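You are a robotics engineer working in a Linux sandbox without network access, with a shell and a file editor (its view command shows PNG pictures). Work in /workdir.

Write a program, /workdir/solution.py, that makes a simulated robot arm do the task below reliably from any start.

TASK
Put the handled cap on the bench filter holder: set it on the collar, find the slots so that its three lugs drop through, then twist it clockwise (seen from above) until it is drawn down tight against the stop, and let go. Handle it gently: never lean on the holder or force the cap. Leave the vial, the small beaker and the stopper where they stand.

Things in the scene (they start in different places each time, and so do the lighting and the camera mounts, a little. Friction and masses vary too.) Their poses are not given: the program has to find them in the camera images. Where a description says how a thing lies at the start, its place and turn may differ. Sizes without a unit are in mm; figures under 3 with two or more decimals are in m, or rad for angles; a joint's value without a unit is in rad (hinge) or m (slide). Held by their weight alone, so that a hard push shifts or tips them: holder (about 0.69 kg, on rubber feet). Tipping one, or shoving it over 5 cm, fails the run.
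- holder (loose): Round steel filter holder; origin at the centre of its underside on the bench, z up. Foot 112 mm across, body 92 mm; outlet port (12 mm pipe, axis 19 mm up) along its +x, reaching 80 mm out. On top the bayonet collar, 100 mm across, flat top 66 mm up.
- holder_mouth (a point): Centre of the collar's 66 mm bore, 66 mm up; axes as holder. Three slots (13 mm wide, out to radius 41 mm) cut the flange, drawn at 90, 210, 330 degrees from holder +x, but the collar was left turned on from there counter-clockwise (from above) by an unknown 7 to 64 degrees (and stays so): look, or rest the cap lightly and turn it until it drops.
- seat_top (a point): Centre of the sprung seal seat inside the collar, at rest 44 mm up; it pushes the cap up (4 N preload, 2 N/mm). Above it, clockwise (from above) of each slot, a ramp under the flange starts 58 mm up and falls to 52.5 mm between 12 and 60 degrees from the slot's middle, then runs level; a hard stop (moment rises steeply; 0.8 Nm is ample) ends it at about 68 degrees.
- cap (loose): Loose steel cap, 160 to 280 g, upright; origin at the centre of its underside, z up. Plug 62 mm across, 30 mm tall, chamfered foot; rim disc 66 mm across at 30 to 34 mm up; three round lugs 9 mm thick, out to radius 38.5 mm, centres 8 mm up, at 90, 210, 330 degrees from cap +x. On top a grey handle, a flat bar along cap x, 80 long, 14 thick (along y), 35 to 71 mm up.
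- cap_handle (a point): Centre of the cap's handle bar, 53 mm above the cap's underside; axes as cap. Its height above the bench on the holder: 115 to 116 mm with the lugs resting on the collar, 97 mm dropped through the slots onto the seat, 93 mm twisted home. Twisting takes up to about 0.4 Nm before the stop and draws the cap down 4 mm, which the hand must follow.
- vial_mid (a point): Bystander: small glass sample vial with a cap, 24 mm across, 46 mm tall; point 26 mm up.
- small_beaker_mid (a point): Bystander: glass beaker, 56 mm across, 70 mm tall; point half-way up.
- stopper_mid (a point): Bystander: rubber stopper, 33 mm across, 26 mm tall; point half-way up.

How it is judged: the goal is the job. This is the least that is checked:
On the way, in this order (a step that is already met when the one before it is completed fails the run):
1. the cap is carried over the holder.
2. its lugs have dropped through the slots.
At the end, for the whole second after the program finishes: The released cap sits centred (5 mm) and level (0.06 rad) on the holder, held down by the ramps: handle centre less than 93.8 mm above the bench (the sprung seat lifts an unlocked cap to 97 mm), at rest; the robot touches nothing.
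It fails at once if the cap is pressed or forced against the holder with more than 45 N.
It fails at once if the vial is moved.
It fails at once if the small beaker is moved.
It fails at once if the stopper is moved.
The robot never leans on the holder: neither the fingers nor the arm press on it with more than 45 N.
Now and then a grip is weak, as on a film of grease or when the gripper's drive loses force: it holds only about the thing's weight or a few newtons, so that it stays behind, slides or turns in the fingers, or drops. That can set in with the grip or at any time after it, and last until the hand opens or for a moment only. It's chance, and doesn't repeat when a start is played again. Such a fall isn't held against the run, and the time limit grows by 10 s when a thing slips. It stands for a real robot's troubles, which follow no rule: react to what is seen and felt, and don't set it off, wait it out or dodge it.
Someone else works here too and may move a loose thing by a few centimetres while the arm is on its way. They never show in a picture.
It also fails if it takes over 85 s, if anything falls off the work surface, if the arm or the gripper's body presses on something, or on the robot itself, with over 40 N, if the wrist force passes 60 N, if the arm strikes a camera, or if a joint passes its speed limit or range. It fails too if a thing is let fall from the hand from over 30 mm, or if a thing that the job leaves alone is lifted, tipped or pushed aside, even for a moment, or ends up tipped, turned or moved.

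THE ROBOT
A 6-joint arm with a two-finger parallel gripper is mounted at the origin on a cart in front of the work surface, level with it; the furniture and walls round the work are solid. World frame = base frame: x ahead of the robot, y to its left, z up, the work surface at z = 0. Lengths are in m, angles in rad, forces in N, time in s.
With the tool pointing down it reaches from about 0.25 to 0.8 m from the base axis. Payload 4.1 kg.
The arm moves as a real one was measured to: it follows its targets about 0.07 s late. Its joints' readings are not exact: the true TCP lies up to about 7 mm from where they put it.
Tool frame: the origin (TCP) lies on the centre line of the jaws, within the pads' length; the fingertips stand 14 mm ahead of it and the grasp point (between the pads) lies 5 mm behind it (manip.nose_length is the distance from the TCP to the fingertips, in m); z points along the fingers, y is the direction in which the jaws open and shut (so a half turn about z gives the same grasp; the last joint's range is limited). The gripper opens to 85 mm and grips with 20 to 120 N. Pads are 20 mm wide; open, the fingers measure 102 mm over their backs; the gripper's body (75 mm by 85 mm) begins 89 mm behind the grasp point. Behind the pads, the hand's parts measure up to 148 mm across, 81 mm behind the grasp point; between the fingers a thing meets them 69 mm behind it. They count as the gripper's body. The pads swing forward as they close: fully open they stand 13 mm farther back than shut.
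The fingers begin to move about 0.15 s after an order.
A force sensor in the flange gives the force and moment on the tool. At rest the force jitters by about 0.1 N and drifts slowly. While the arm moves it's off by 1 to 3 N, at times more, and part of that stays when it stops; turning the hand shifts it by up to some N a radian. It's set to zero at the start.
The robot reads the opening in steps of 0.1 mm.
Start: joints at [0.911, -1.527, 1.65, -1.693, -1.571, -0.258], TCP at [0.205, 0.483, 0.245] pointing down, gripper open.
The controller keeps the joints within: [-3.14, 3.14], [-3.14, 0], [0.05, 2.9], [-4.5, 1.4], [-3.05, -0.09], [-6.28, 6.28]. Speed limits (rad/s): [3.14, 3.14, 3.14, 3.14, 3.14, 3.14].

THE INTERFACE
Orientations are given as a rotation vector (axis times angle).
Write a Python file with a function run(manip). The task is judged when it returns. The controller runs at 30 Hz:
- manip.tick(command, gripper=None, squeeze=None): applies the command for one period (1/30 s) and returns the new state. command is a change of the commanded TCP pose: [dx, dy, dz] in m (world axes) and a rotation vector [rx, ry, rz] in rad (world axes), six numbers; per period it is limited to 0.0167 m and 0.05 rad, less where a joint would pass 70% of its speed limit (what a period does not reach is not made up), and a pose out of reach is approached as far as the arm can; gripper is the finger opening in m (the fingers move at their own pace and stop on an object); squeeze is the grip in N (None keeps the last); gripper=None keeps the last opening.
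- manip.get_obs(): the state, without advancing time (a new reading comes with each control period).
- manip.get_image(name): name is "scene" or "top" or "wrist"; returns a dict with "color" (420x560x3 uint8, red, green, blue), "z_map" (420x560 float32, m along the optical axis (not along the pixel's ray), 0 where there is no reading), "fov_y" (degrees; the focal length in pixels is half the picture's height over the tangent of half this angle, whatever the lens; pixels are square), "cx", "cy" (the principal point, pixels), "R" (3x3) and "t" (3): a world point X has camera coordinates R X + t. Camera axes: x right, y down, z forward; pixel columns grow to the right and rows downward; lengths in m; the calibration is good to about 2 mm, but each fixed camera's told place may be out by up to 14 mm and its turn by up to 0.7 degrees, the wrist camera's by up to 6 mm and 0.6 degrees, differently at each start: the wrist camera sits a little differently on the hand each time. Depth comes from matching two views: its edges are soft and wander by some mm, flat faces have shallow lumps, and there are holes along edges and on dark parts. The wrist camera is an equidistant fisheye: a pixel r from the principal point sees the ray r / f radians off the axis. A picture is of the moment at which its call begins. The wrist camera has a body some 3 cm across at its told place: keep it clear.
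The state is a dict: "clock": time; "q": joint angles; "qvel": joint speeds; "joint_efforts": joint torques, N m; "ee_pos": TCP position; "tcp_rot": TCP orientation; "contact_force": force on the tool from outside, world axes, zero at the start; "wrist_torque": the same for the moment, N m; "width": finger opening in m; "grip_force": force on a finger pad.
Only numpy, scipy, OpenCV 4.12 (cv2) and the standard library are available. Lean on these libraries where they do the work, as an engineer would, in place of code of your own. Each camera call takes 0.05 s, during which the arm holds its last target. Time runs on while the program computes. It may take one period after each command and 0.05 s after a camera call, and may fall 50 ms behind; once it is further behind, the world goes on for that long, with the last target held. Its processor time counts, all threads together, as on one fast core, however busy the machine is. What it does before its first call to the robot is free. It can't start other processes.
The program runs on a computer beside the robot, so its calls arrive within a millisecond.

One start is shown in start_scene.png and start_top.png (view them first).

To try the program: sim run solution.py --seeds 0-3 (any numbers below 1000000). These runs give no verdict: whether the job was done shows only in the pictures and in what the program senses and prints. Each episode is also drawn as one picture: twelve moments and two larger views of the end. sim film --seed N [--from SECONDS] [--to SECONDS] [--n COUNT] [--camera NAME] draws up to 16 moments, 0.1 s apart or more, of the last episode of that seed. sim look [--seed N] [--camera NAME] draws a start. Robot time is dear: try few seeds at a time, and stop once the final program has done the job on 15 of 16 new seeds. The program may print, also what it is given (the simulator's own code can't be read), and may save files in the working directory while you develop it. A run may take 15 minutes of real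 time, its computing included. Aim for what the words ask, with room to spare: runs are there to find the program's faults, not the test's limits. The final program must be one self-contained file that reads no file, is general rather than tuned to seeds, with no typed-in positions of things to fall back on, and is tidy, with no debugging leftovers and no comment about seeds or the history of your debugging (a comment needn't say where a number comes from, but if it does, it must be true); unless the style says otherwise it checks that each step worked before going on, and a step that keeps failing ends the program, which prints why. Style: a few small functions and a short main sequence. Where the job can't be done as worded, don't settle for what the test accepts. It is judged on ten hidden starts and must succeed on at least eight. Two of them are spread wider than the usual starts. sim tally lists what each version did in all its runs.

View /workdir/start_scene.png

View /workdir/start_top.png

```bash
cd /workdir; ls -la; sim --help; sim run --help; sim look --help; sim film --help; nproc; python3 -V
```

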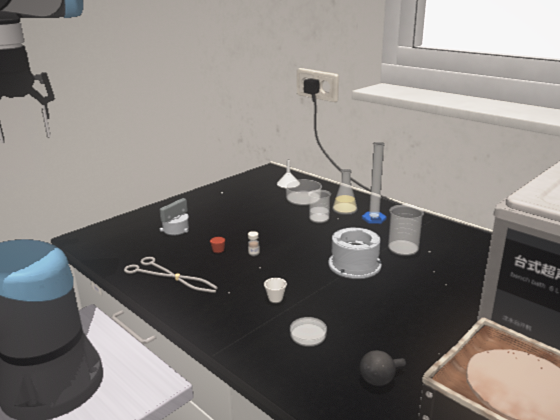

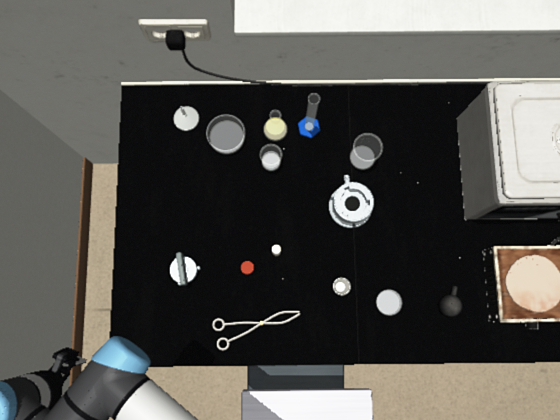

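```text
total 568
drwxr-xr-x  3 agent agent   4096 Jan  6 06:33 .
drwxr-xr-x 23 root  root    4096 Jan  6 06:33 ..
drwxr-xr-x  2 agent agent   4096 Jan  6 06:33 pics
-rw-r--r--  1 agent agent 272745 Jan  1  1970 start_scene.png
-rw-r--r--  1 agent agent 293358 Jan  1  1970 start_top.png
usage: sim [-h] {run,look,film,tally} ...

positional arguments:
  {run,look,film,tally}

options:
  -h, --help            show this help message and exit
usage: sim run [-h] [--seeds SEEDS] [--film] program

positional arguments:
  program

options:
  -h, --help     show this help message and exit
  --seeds SEEDS
  --film
usage: sim look [-h] [--seed SEED] [--camera CAMERA]

options:
  -h, --help       show this help message and exit
  --seed SEED
  --camera CAMERA
usage: sim film [-h] [--seed SEED] [--from START] [--to STOP] [--n N]
                [--camera CAMERA]

options:
  -h, --help       show this help message and exit
  --seed SEED
  --from START
  --to STOP
  --n N
  --camera CAMERA
4
Python 3.13.15
```

```bash
cd /workdir; mkdir -p data; cat > grab.py <<'E'
import numpy as np, pickle, time, os
def run(manip):
    o=manip.get_obs(); print(o); print([a for a in dir(manip) if not a.startswith('_')], manip.nose_length)
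    d={n:manip.get_image(n) for n in ('scene','top','wrist')}
    d['obs']=o
    n=len([f for f in os.listdir('data') if f.startswith('s')])
    pickle.dump(d,open(f'data/s{n}.pkl','wb'))
    for k in ('scene','top','wrist'):
        i=d[k]; print(k,i['fov_y'],i['cx'],i['cy'],(-i['R'].T@i['t']).round(3), np.round(i['R'],3).tolist())
E
sim run grab.py --seeds 0-5; ls data pics
```

```text
seed 0: ran (1.45 s)
  peaks (forces smoothed over 0.04 s; joint_speed as a share of its limit): {'wrist_N': 0.03, 'joint_speed': 0.0}
  printed:
    {'clock': 0.0, 'q': array([ 0.910896, -1.527108,  1.649616, -1.6932  , -1.5708  , -0.25812 ]), 'qvel': array([ 0.00144135, -0.00057626, -0.00148341, -0.00238487, -0.00135002,
           -0.00029064]), 'joint_efforts': array([ 5.89919117e-03, -2.47172939e+01, -2.30061906e+01, -2.54130997e+00,
            5.60520202e-03,  2.14136160e-03]), 'ee_pos': array([0.20530754, 0.48317197, 0.24515494]), 'tcp_rot': array([ 2.62000616e+00,  1.73347630e+00, -1.53372813e-04]), 'contact_force': array([0., 0., 0.]), 'wrist_torque': array([-5.12905829e-05, -7.21674888e-04,  4.36548645e-04]), 'grip_force': 0.0, 'width': 0.085376}
    ['MotionError', 'get_image', 'get_obs', 'nose_length', 'tick'] 0.014
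    scene 43.756434980213896 281.0530350928596 208.72902380797524 [-0.209 -0.702  0.581] [[0.687, -0.726, -0.036], [-0.325, -0.263, -0.908], [0.65, 0.636, -0.417]]
    top 42.534497181295656 275.84401992188856 207.81398420237812 [0.367 0.108 1.364] [[-0.003, -1.0, 0.002], [-0.983, 0.003, -0.185], [0.185, -0.002, -0.983]]
    wrist 65.70646984690485 279.2019264787699 206.92054861980188 [0.253 0.552 0.418] [[0.92, -0.392, 0.0], [-0.377, -0.885, 0.272], [-0.106, -0.25, -0.962]]
seed 1: ran (1.45 s)
  peaks (forces smoothed over 0.04 s; joint_speed as a share of its limit): {'wrist_N': 0.03, 'joint_speed': 0.0}
  printed:
    {'clock': 0.0, 'q': array([ 0.910896, -1.527096,  1.649604, -1.6932  , -1.5708  , -0.258096]), 'qvel': array([-0.00024714,  0.00061401, -0.00112328, -0.00147028,  0.00334854,
            0.00183985]), 'joint_efforts': array([ 7.07638018e-03, -2.47244123e+01, -2.30035038e+01, -2.54050380e+00,
            1.16038952e-02,  5.02515271e-03]), 'ee_pos': array([0.20531067, 0.48317599, 0.24515472]), 'tcp_rot': array([ 2.62002696e+00,  1.73344485e+00, -1.53372117e-04]), 'contact_force': array([0., 0., 0.]), 'wrist_torque': array([0.00836462, 0.00557609, 0.00315188]), 'grip_force': 0.0, 'width': 0.085376}
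    ['MotionError', 'get_image', 'get_obs', 'nose_length', 'tick'] 0.014
    scene 43.756434980213896 281.0530350928596 208.72902380797524 [-0.189 -0.681  0.576] [[0.695, -0.719, -0.005], [-0.301, -0.284, -0.91], [0.654, 0.634, -0.414]]
    top 42.534497181295656 275.84401992188856 207.81398420237812 [0.357 0.101 1.353] [[-0.019, -1.0, -0.002], [-0.987, 0.019, -0.161], [0.161, -0.001, -0.987]]
    wrist 65.70646984690485 279.2019264787699 206.92054861980188 [0.253 0.552 0.418] [[0.92, -0.392, 0.0], [-0.377, -0.885, 0.272], [-0.106, -0.25, -0.962]]
seed 2: ran (1.45 s)
  peaks (forces smoothed over 0.04 s; joint_speed as a share of its limit): {'wrist_N': 0.03, 'joint_speed': 0.0}
  printed:
    {'clock': 0.0, 'q': array([ 0.910908, -1.527096,  1.649604, -1.6932  , -1.5708  , -0.258096]), 'qvel': array([-0.00055163, -0.00091047,  0.0025145 , -0.00048768,  0.00216542,
           -0.00208604]), 'joint_efforts': array([ 5.91869254e-03, -2.47291974e+01, -2.30064027e+01, -2.54141819e+00,
            6.09777520e-03, -3.94037044e-03]), 'ee_pos': array([0.20530487, 0.48317846, 0.24515472]), 'tcp_rot': array([ 2.62001656e+00,  1.73346057e+00, -1.53371769e-04]), 'contact_force': array([0., 0., 0.]), 'wrist_torque': array([-0.00012841,  0.0012152 ,  0.00091637]), 'grip_force': 0.0, 'width': 0.085376}
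    ['MotionError', 'get_image', 'get_obs', 'nose_length', 'tick'] 0.014
    scene 43.756434980213896 281.0530350928596 208.72902380797524 [-0.216 -0.696  0.582] [[0.696, -0.718, -0.001], [-0.302, -0.291, -0.908], [0.651, 0.632, -0.419]]
    top 42.534497181295656 275.84401992188856 207.81398420237812 [0.35  0.089 1.391] [[-0.03, -0.999, -0.01], [-0.982, 0.032, -0.184], [0.184, 0.005, -0.983]]
    wrist 65.70646984690485 279.2019264787699 206.92054861980188 [0.253 0.552 0.418] [[0.92, -0.392, 0.0], [-0.377, -0.885, 0.272], [-0.106, -0.25, -0.962]]
seed 3: ran (1.45 s)
  peaks (forces smoothed over 0.04 s; joint_speed as a share of its limit): {'wrist_N': 0.03, 'joint_speed': 0.0}
  printed:
    {'clock': 0.0, 'q': array([ 0.910908, -1.527096,  1.649604, -1.6932  , -1.570788, -0.258096]), 'qvel': array([-9.53745437e-04,  1.40356105e-03,  1.22899326e-03, -1.63586267e-06,
            2.03559865e-04, -1.51264435e-03]), 'joint_efforts': array([ 1.37522202e-03, -2.47372369e+01, -2.30076257e+01, -2.53532795e+00,
            8.65942431e-03, -8.08518178e-04]), 'ee_pos': array([0.20530208, 0.48318062, 0.24515472]), 'tcp_rot': array([ 2.62002604e+00,  1.73346685e+00, -1.59416212e-04]), 'contact_force': array([0., 0., 0.]), 'wrist_torque': array([-0.006585  ,  0.00103139,  0.00501991]), 'grip_force': 0.0, 'width': 0.085376}
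    ['MotionError', 'get_image', 'get_obs', 'nose_length', 'tick'] 0.014
    scene 43.756434980213896 281.0530350928596 208.72902380797524 [-0.204 -0.682  0.586] [[0.716, -0.698, 0.027], [-0.274, -0.317, -0.908], [0.642, 0.643, -0.418]]
    top 42.534497181295656 275.84401992188856 207.81398420237812 [0.365 0.089 1.384] [[-0.012, -1.0, -0.0], [-0.986, 0.012, -0.168], [0.168, -0.002, -0.986]]
    wrist 65.70646984690485 279.2019264787699 206.92054861980188 [0.253 0.552 0.418] [[0.92, -0.392, 0.0], [-0.377, -0.885, 0.272], [-0.106, -0.25, -0.962]]
seed 4: ran (1.45 s)
  peaks (forces smoothed over 0.04 s; joint_speed as a share of its limit): {'wrist_N': 0.03, 'joint_speed': 0.0}
  printed:
    {'clock': 0.0, 'q': array([ 0.910908, -1.527096,  1.649604, -1.693188, -1.5708  , -0.258096]), 'qvel': array([-4.65035111e-05,  7.61779471e-04,  2.67269365e-04, -2.45855583e-03,
           -4.41048728e-04,  2.90171081e-04]), 'joint_efforts': array([ 4.97198260e-03, -2.47334094e+01, -2.30076500e+01, -2.53926545e+00,
            1.24300303e-03, -3.00063579e-03]), 'ee_pos': array([0.2053027 , 0.48317566, 0.24515352]), 'tcp_rot': array([ 2.62001335e+00,  1.73345845e+00, -1.71225664e-04]), 'contact_force': array([0., 0., 0.]), 'wrist_torque': array([ 0.00116813, -0.00218479,  0.01022374]), 'grip_force': 0.0, 'width': 0.085376}
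    ['MotionError', 'get_image', 'get_obs', 'nose_length', 'tick'] 0.014
    scene 43.756434980213896 281.0530350928596 208.72902380797524 [-0.198 -0.674  0.605] [[0.694, -0.72, 0.002], [-0.318, -0.309, -0.896], [0.646, 0.621, -0.444]]
    top 42.534497181295656 275.84401992188856 207.81398420237812 [0.361 0.098 1.347] [[-0.038, -0.999, 0.002], [-0.982, 0.037, -0.187], [0.186, -0.009, -0.982]]
    wrist 65.70646984690485 279.2019264787699 206.92054861980188 [0.253 0.552 0.418] [[0.92, -0.392, 0.0], [-0.377, -0.885, 0.272], [-0.106, -0.25, -0.962]]
seed 5: ran (1.45 s)
  peaks (forces smoothed over 0.04 s; joint_speed as a share of its limit): {'wrist_N': 0.03, 'joint_speed': 0.0}
  printed:
    {'clock': 0.0, 'q': array([ 0.910908, -1.527108,  1.649604, -1.693212, -1.5708  , -0.258108]), 'qvel': array([ 0.00088384,  0.00276051, -0.00022862, -0.00354796,  0.00143845,
           -0.00032903]), 'joint_efforts': array([ 5.50893908e-03, -2.47433587e+01, -2.30130873e+01, -2.53676341e+00,
           -2.13977459e-04,  2.49726267e-03]), 'ee_pos': array([0.20530643, 0.48318047, 0.24516201]), 'tcp_rot': array([ 2.62001258e+00,  1.73348054e+00, -1.17664122e-04]), 'contact_force': array([0., 0., 0.]), 'wrist_torque': array([-0.00983923, -0.00346057, -0.00083942]), 'grip_force': 0.0, 'width': 0.085376}
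    ['MotionError', 'get_image', 'get_obs', 'nose_length', 'tick'] 0.014
    scene 43.756434980213896 281.0530350928596 208.72902380797524 [-0.198 -0.669  0.579] [[0.686, -0.727, -0.012], [-0.302, -0.27, -0.915], [0.662, 0.631, -0.404]]
    top 42.534497181295656 275.84401992188856 207.81398420237812 [0.338 0.096 1.379] [[-0.025, -1.0, 0.001], [-0.981, 0.024, -0.193], [0.193, -0.005, -0.981]]
    wrist 65.70646984690485 279.2019264787699 206.92054861980188 [0.253 0.552 0.418] [[0.92, -0.392, 0.0], [-0.377, -0.885, 0.272], [-0.106, -0.25, -0.962]]
6 run
data:
s0.pkl
s1.pkl
s2.pkl
s3.pkl
s4.pkl
s5.pkl

pics:
```

```bash
cd /workdir; cat > v.py <<'E'
import numpy as np,pickle,cv2
def cloud(i,fish=False):
    h,w=i['z_map'].shape; f=h/2/np.tan(np.radians(i['fov_y'])/2)
    u,v=np.meshgrid(np.arange(w)-i['cx'],np.arange(h)-i['cy']); x,y=u/f,v/f
    if fish:
        r=np.hypot(x,y)+1e-9; k=np.tan(r)/r; x,y=x*k,y*k
    z=i['z_map']; P=np.dstack([x*z,y*z,z]); return (P-i['t'])@i['R']
if __name__=='__main__':
  rows=[]
  for s in range(6):
    d=pickle.load(open(f'data/s{s}.pkl','rb')); r=[]
    for k in('top','scene'):
        i=d[k];P=cloud(i); hz=cv2.applyColorMap(np.clip((P[...,2]+.02)/.12*255,0,255).astype('u1'),cv2.COLORMAP_TURBO); hz[i['z_map']==0]=255
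        r+=[i['color'][...,::-1],hz]
    rows.append(np.hstack(r))
  cv2.imwrite('a.png',np.vstack(rows[:3]));cv2.imwrite('b.png',np.vstack(rows[3:]))
  cv2.imwrite('c.png',d['wrist']['color'][...,::-1])
E
python3 v.py
```

View /workdir/a.png

View /workdir/b.png

View /workdir/c.png

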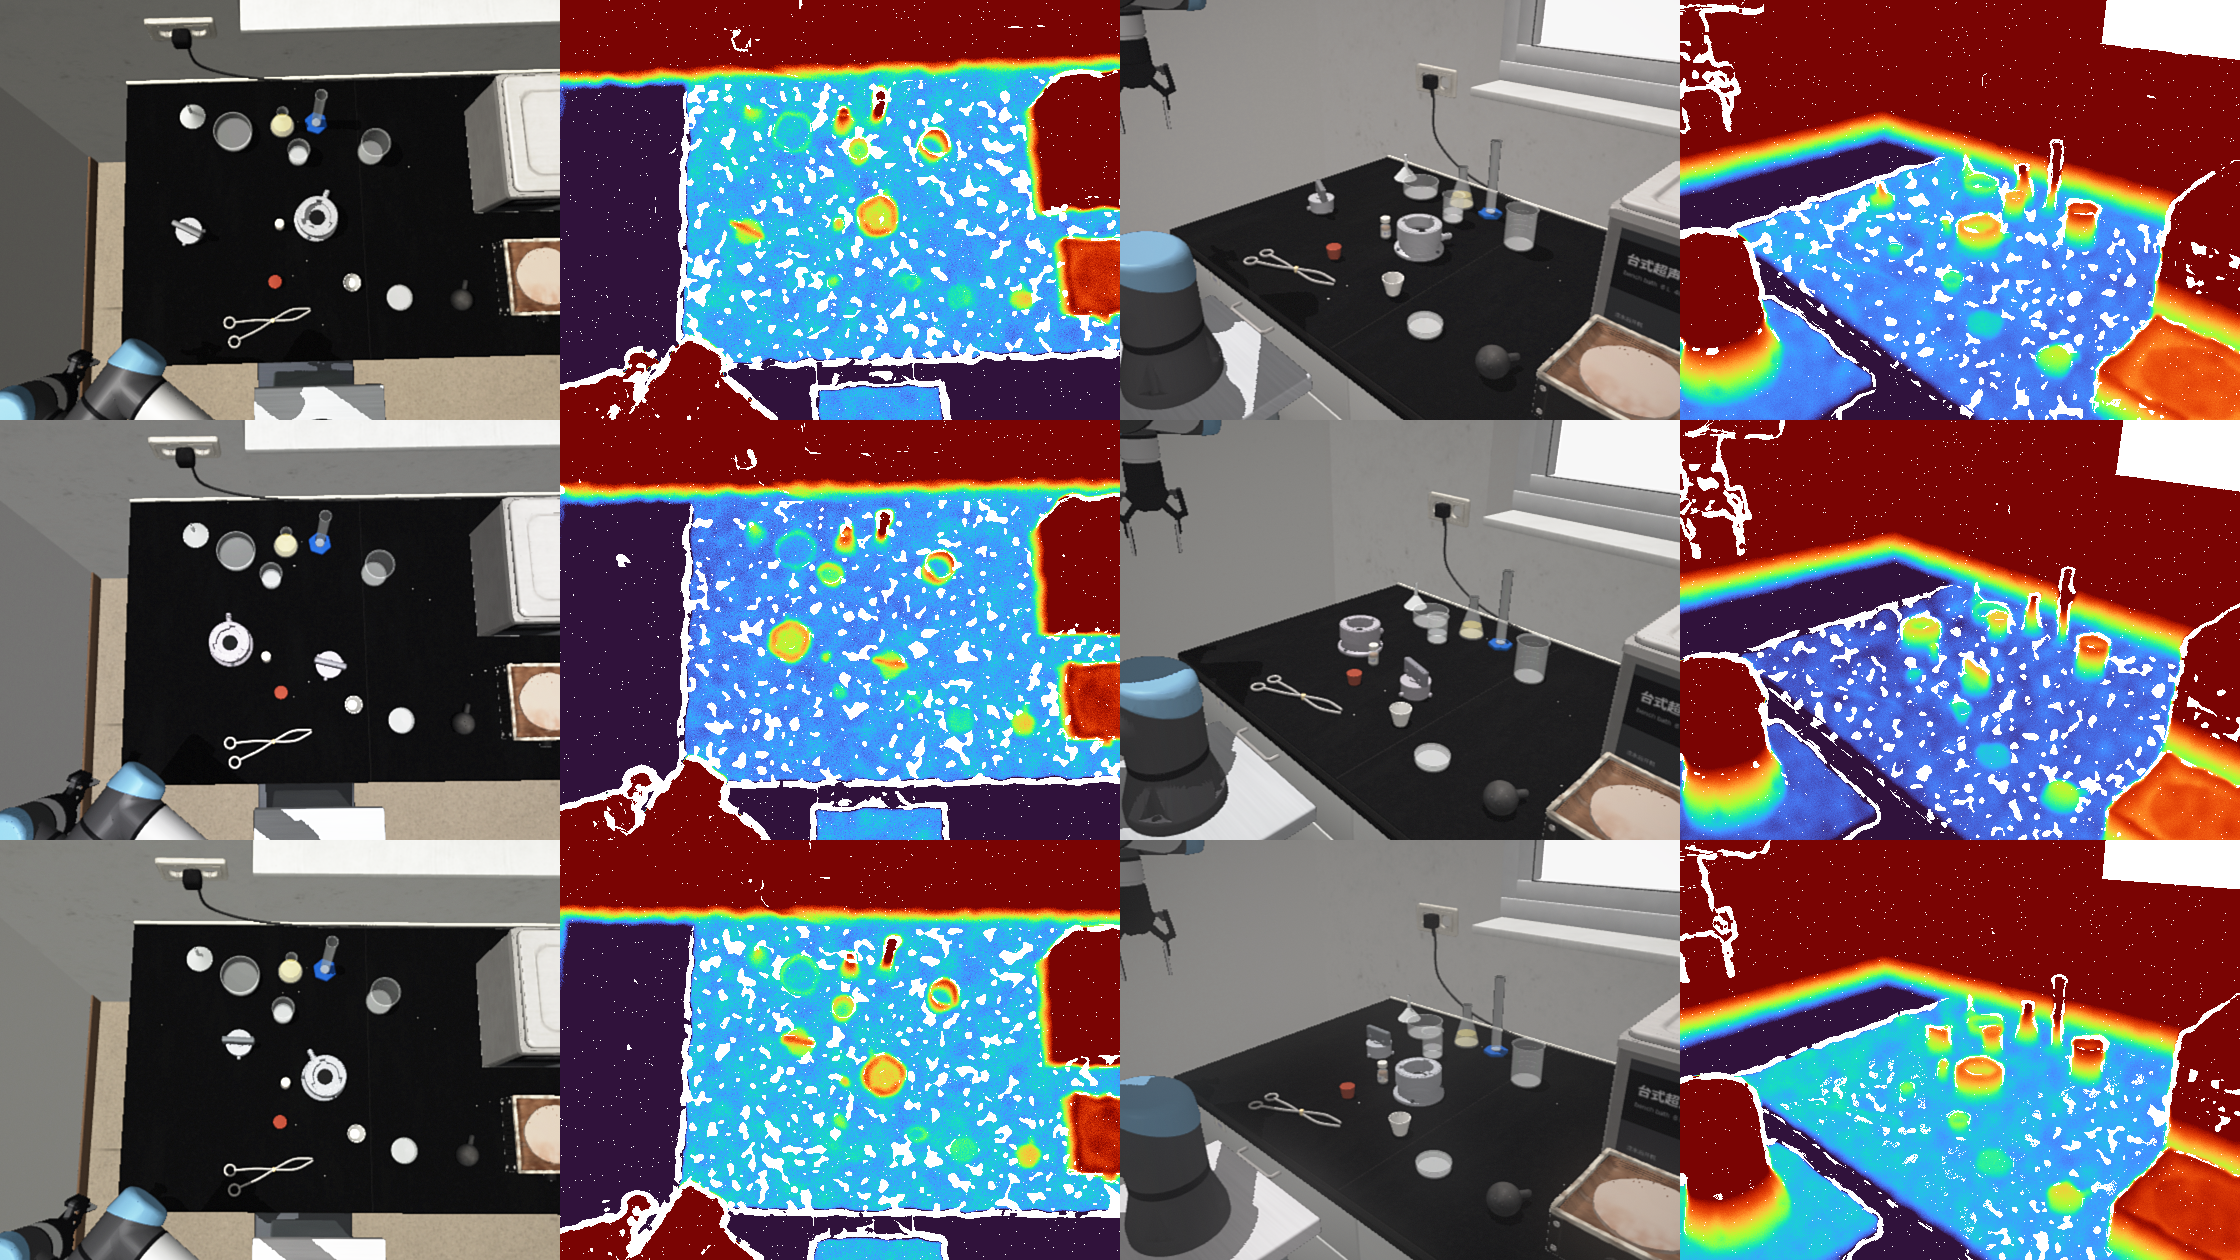

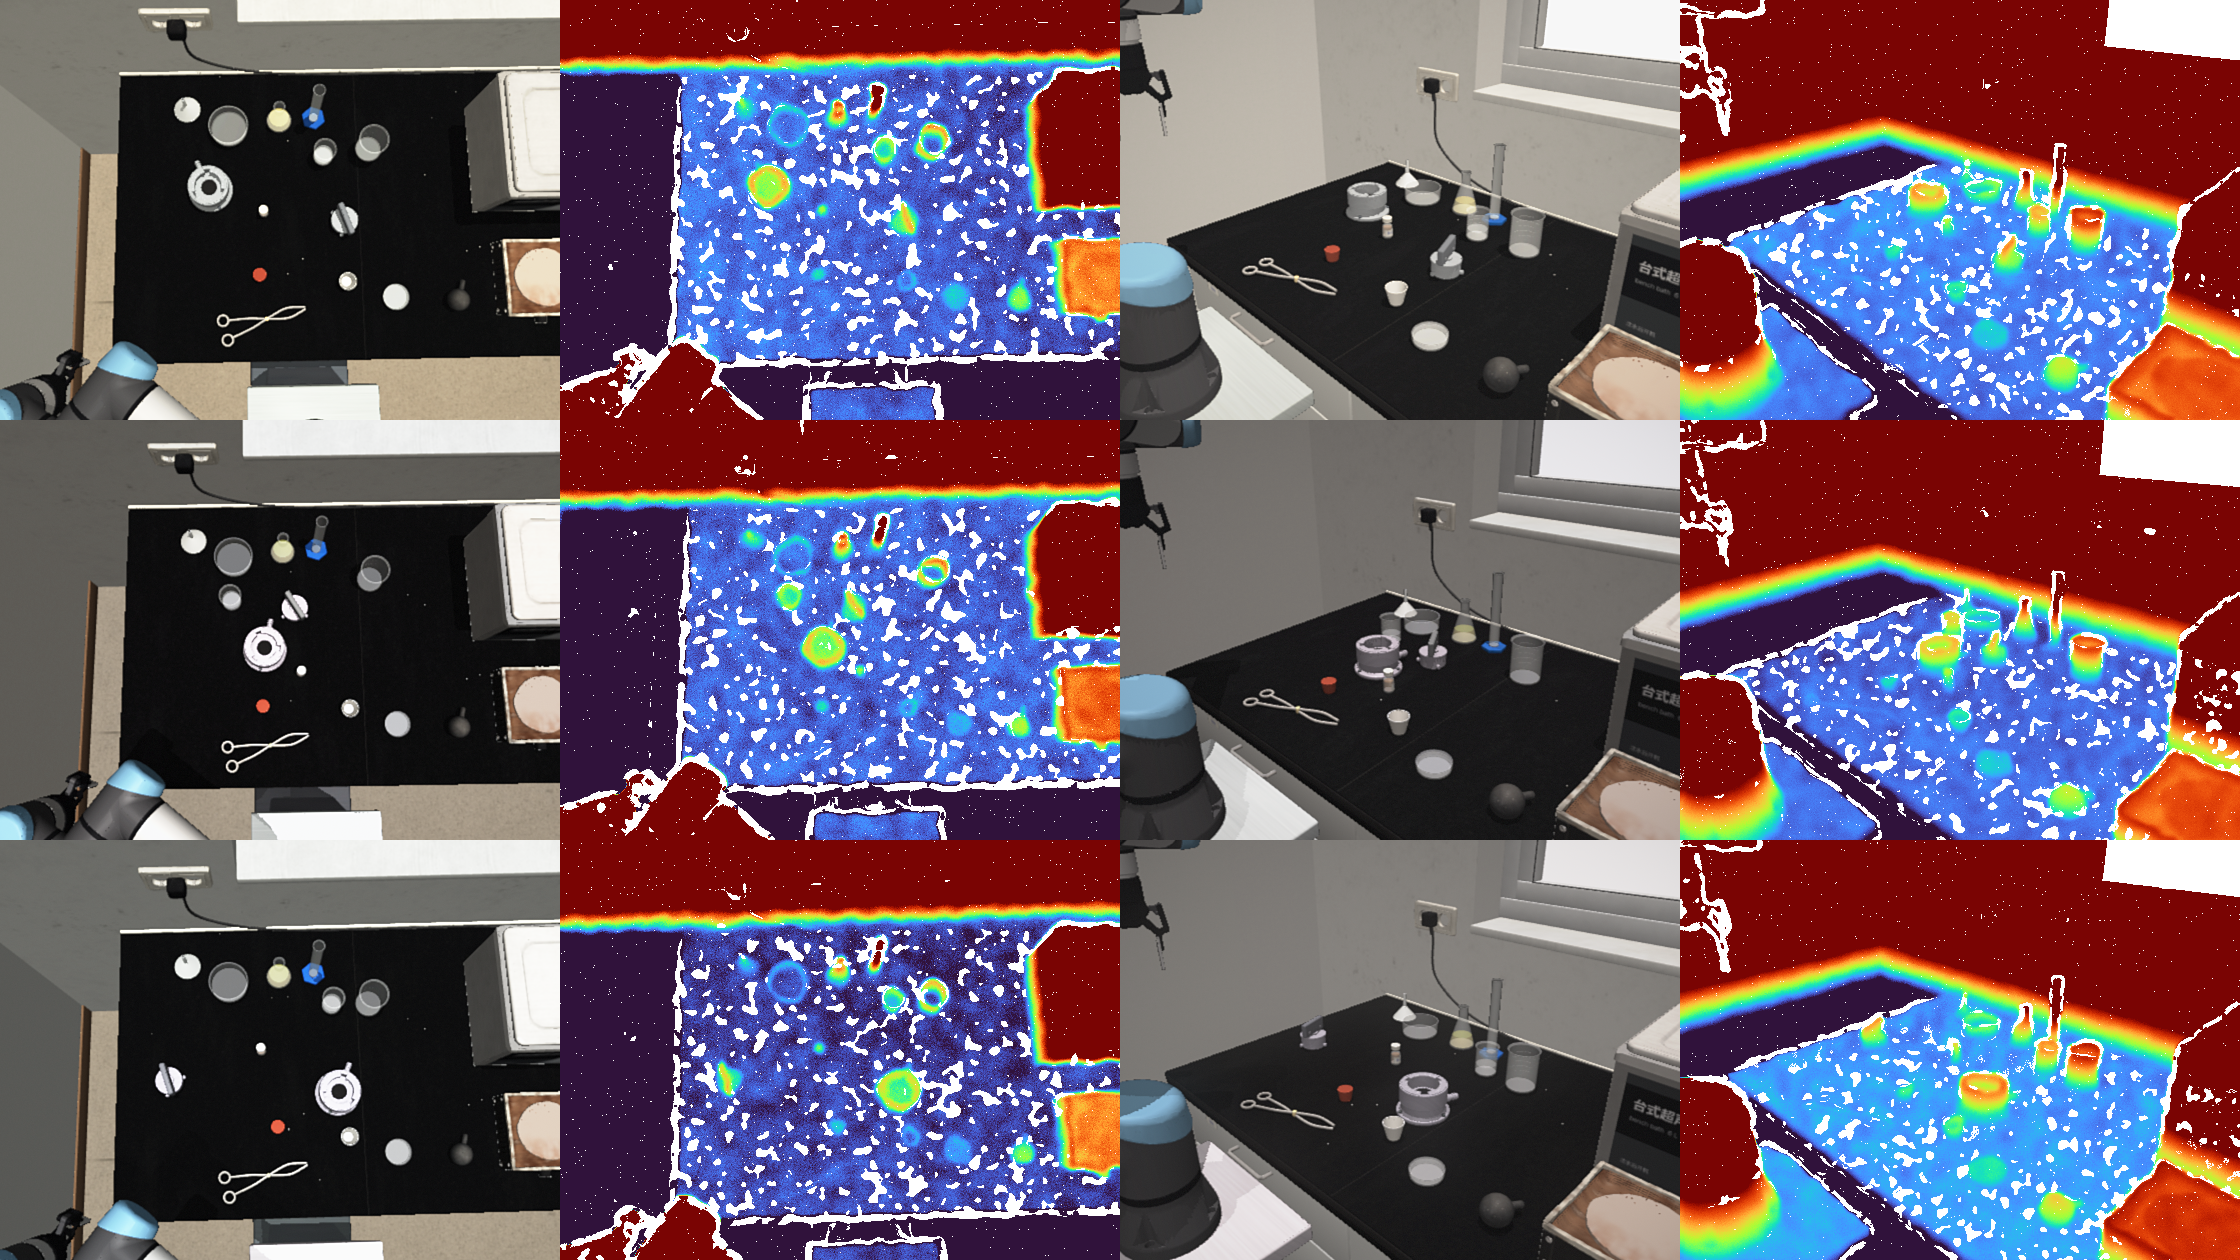

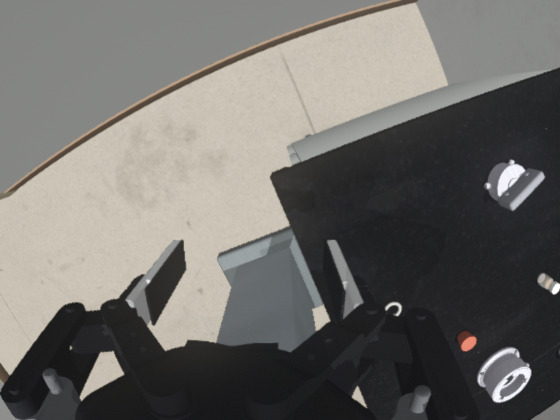

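```bash
cd /workdir; cat > v2.py <<'E'
from v import *
hold=[(316,217),(230,222),(324,237),(209,187),(264,228),(338,251)]
cap=[(188,231),(330,244),(238,202),(344,219),(294,186),(169,241)]
rows=[[],[],[],[]]
for s in range(6):
    d=pickle.load(open(f'data/s{s}.pkl','rb'));i=d['top'];P=cloud(i)
    hz=cv2.applyColorMap(np.clip((P[...,2]+.02)/.12*255,0,255).astype('u1'),cv2.COLORMAP_TURBO); hz[i['z_map']==0]=255
    for k,(u,v) in enumerate((hold[s],cap[s])):
        print(s,P[v,u].round(3),end=' ')
        for j,im in enumerate((i['color'][...,::-1],hz)):
            rows[2*k+j].append(cv2.resize(im[v-35:v+35,u-35:u+35],None,fx=4.5,fy=4.5,interpolation=cv2.INTER_CUBIC if j==0 else 0))
    print(np.sort(P[85:130,305:335,2].ravel()[i['z_map'][85:130,305:335].ravel()>0])[-10], i['color'][250:260,400:410].mean())
cv2.imwrite('a.png',np.vstack([np.hstack(r) for r in rows]))
E
python3 v2.py
```

View /workdir/a.png

```text
0 [ 0.573 -0.005  0.057] 0 [0.547 0.315 0.066] 0.18470011061260577 12.9
1 [0.558 0.202 0.047] 1 [ 0.497 -0.044  0.068] 0.18196441797474514 15.323333333333334
2 [ 0.54  -0.012  0.053] 2 [0.624 0.197 0.075] 0.1838819365440269 15.7
3 [0.626 0.263 0.042] 3 [ 0.538 -0.066  0.058] 0.16884184627318868 14.553333333333333
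4 [0.551 0.12  0.037] 4 [0.655 0.042 0.051] 0.16893237950405143 13.846666666666666
5 [ 0.497 -0.062  0.032] 5 [0.535 0.347 0.049] 0.16287496075055993 14.5
```

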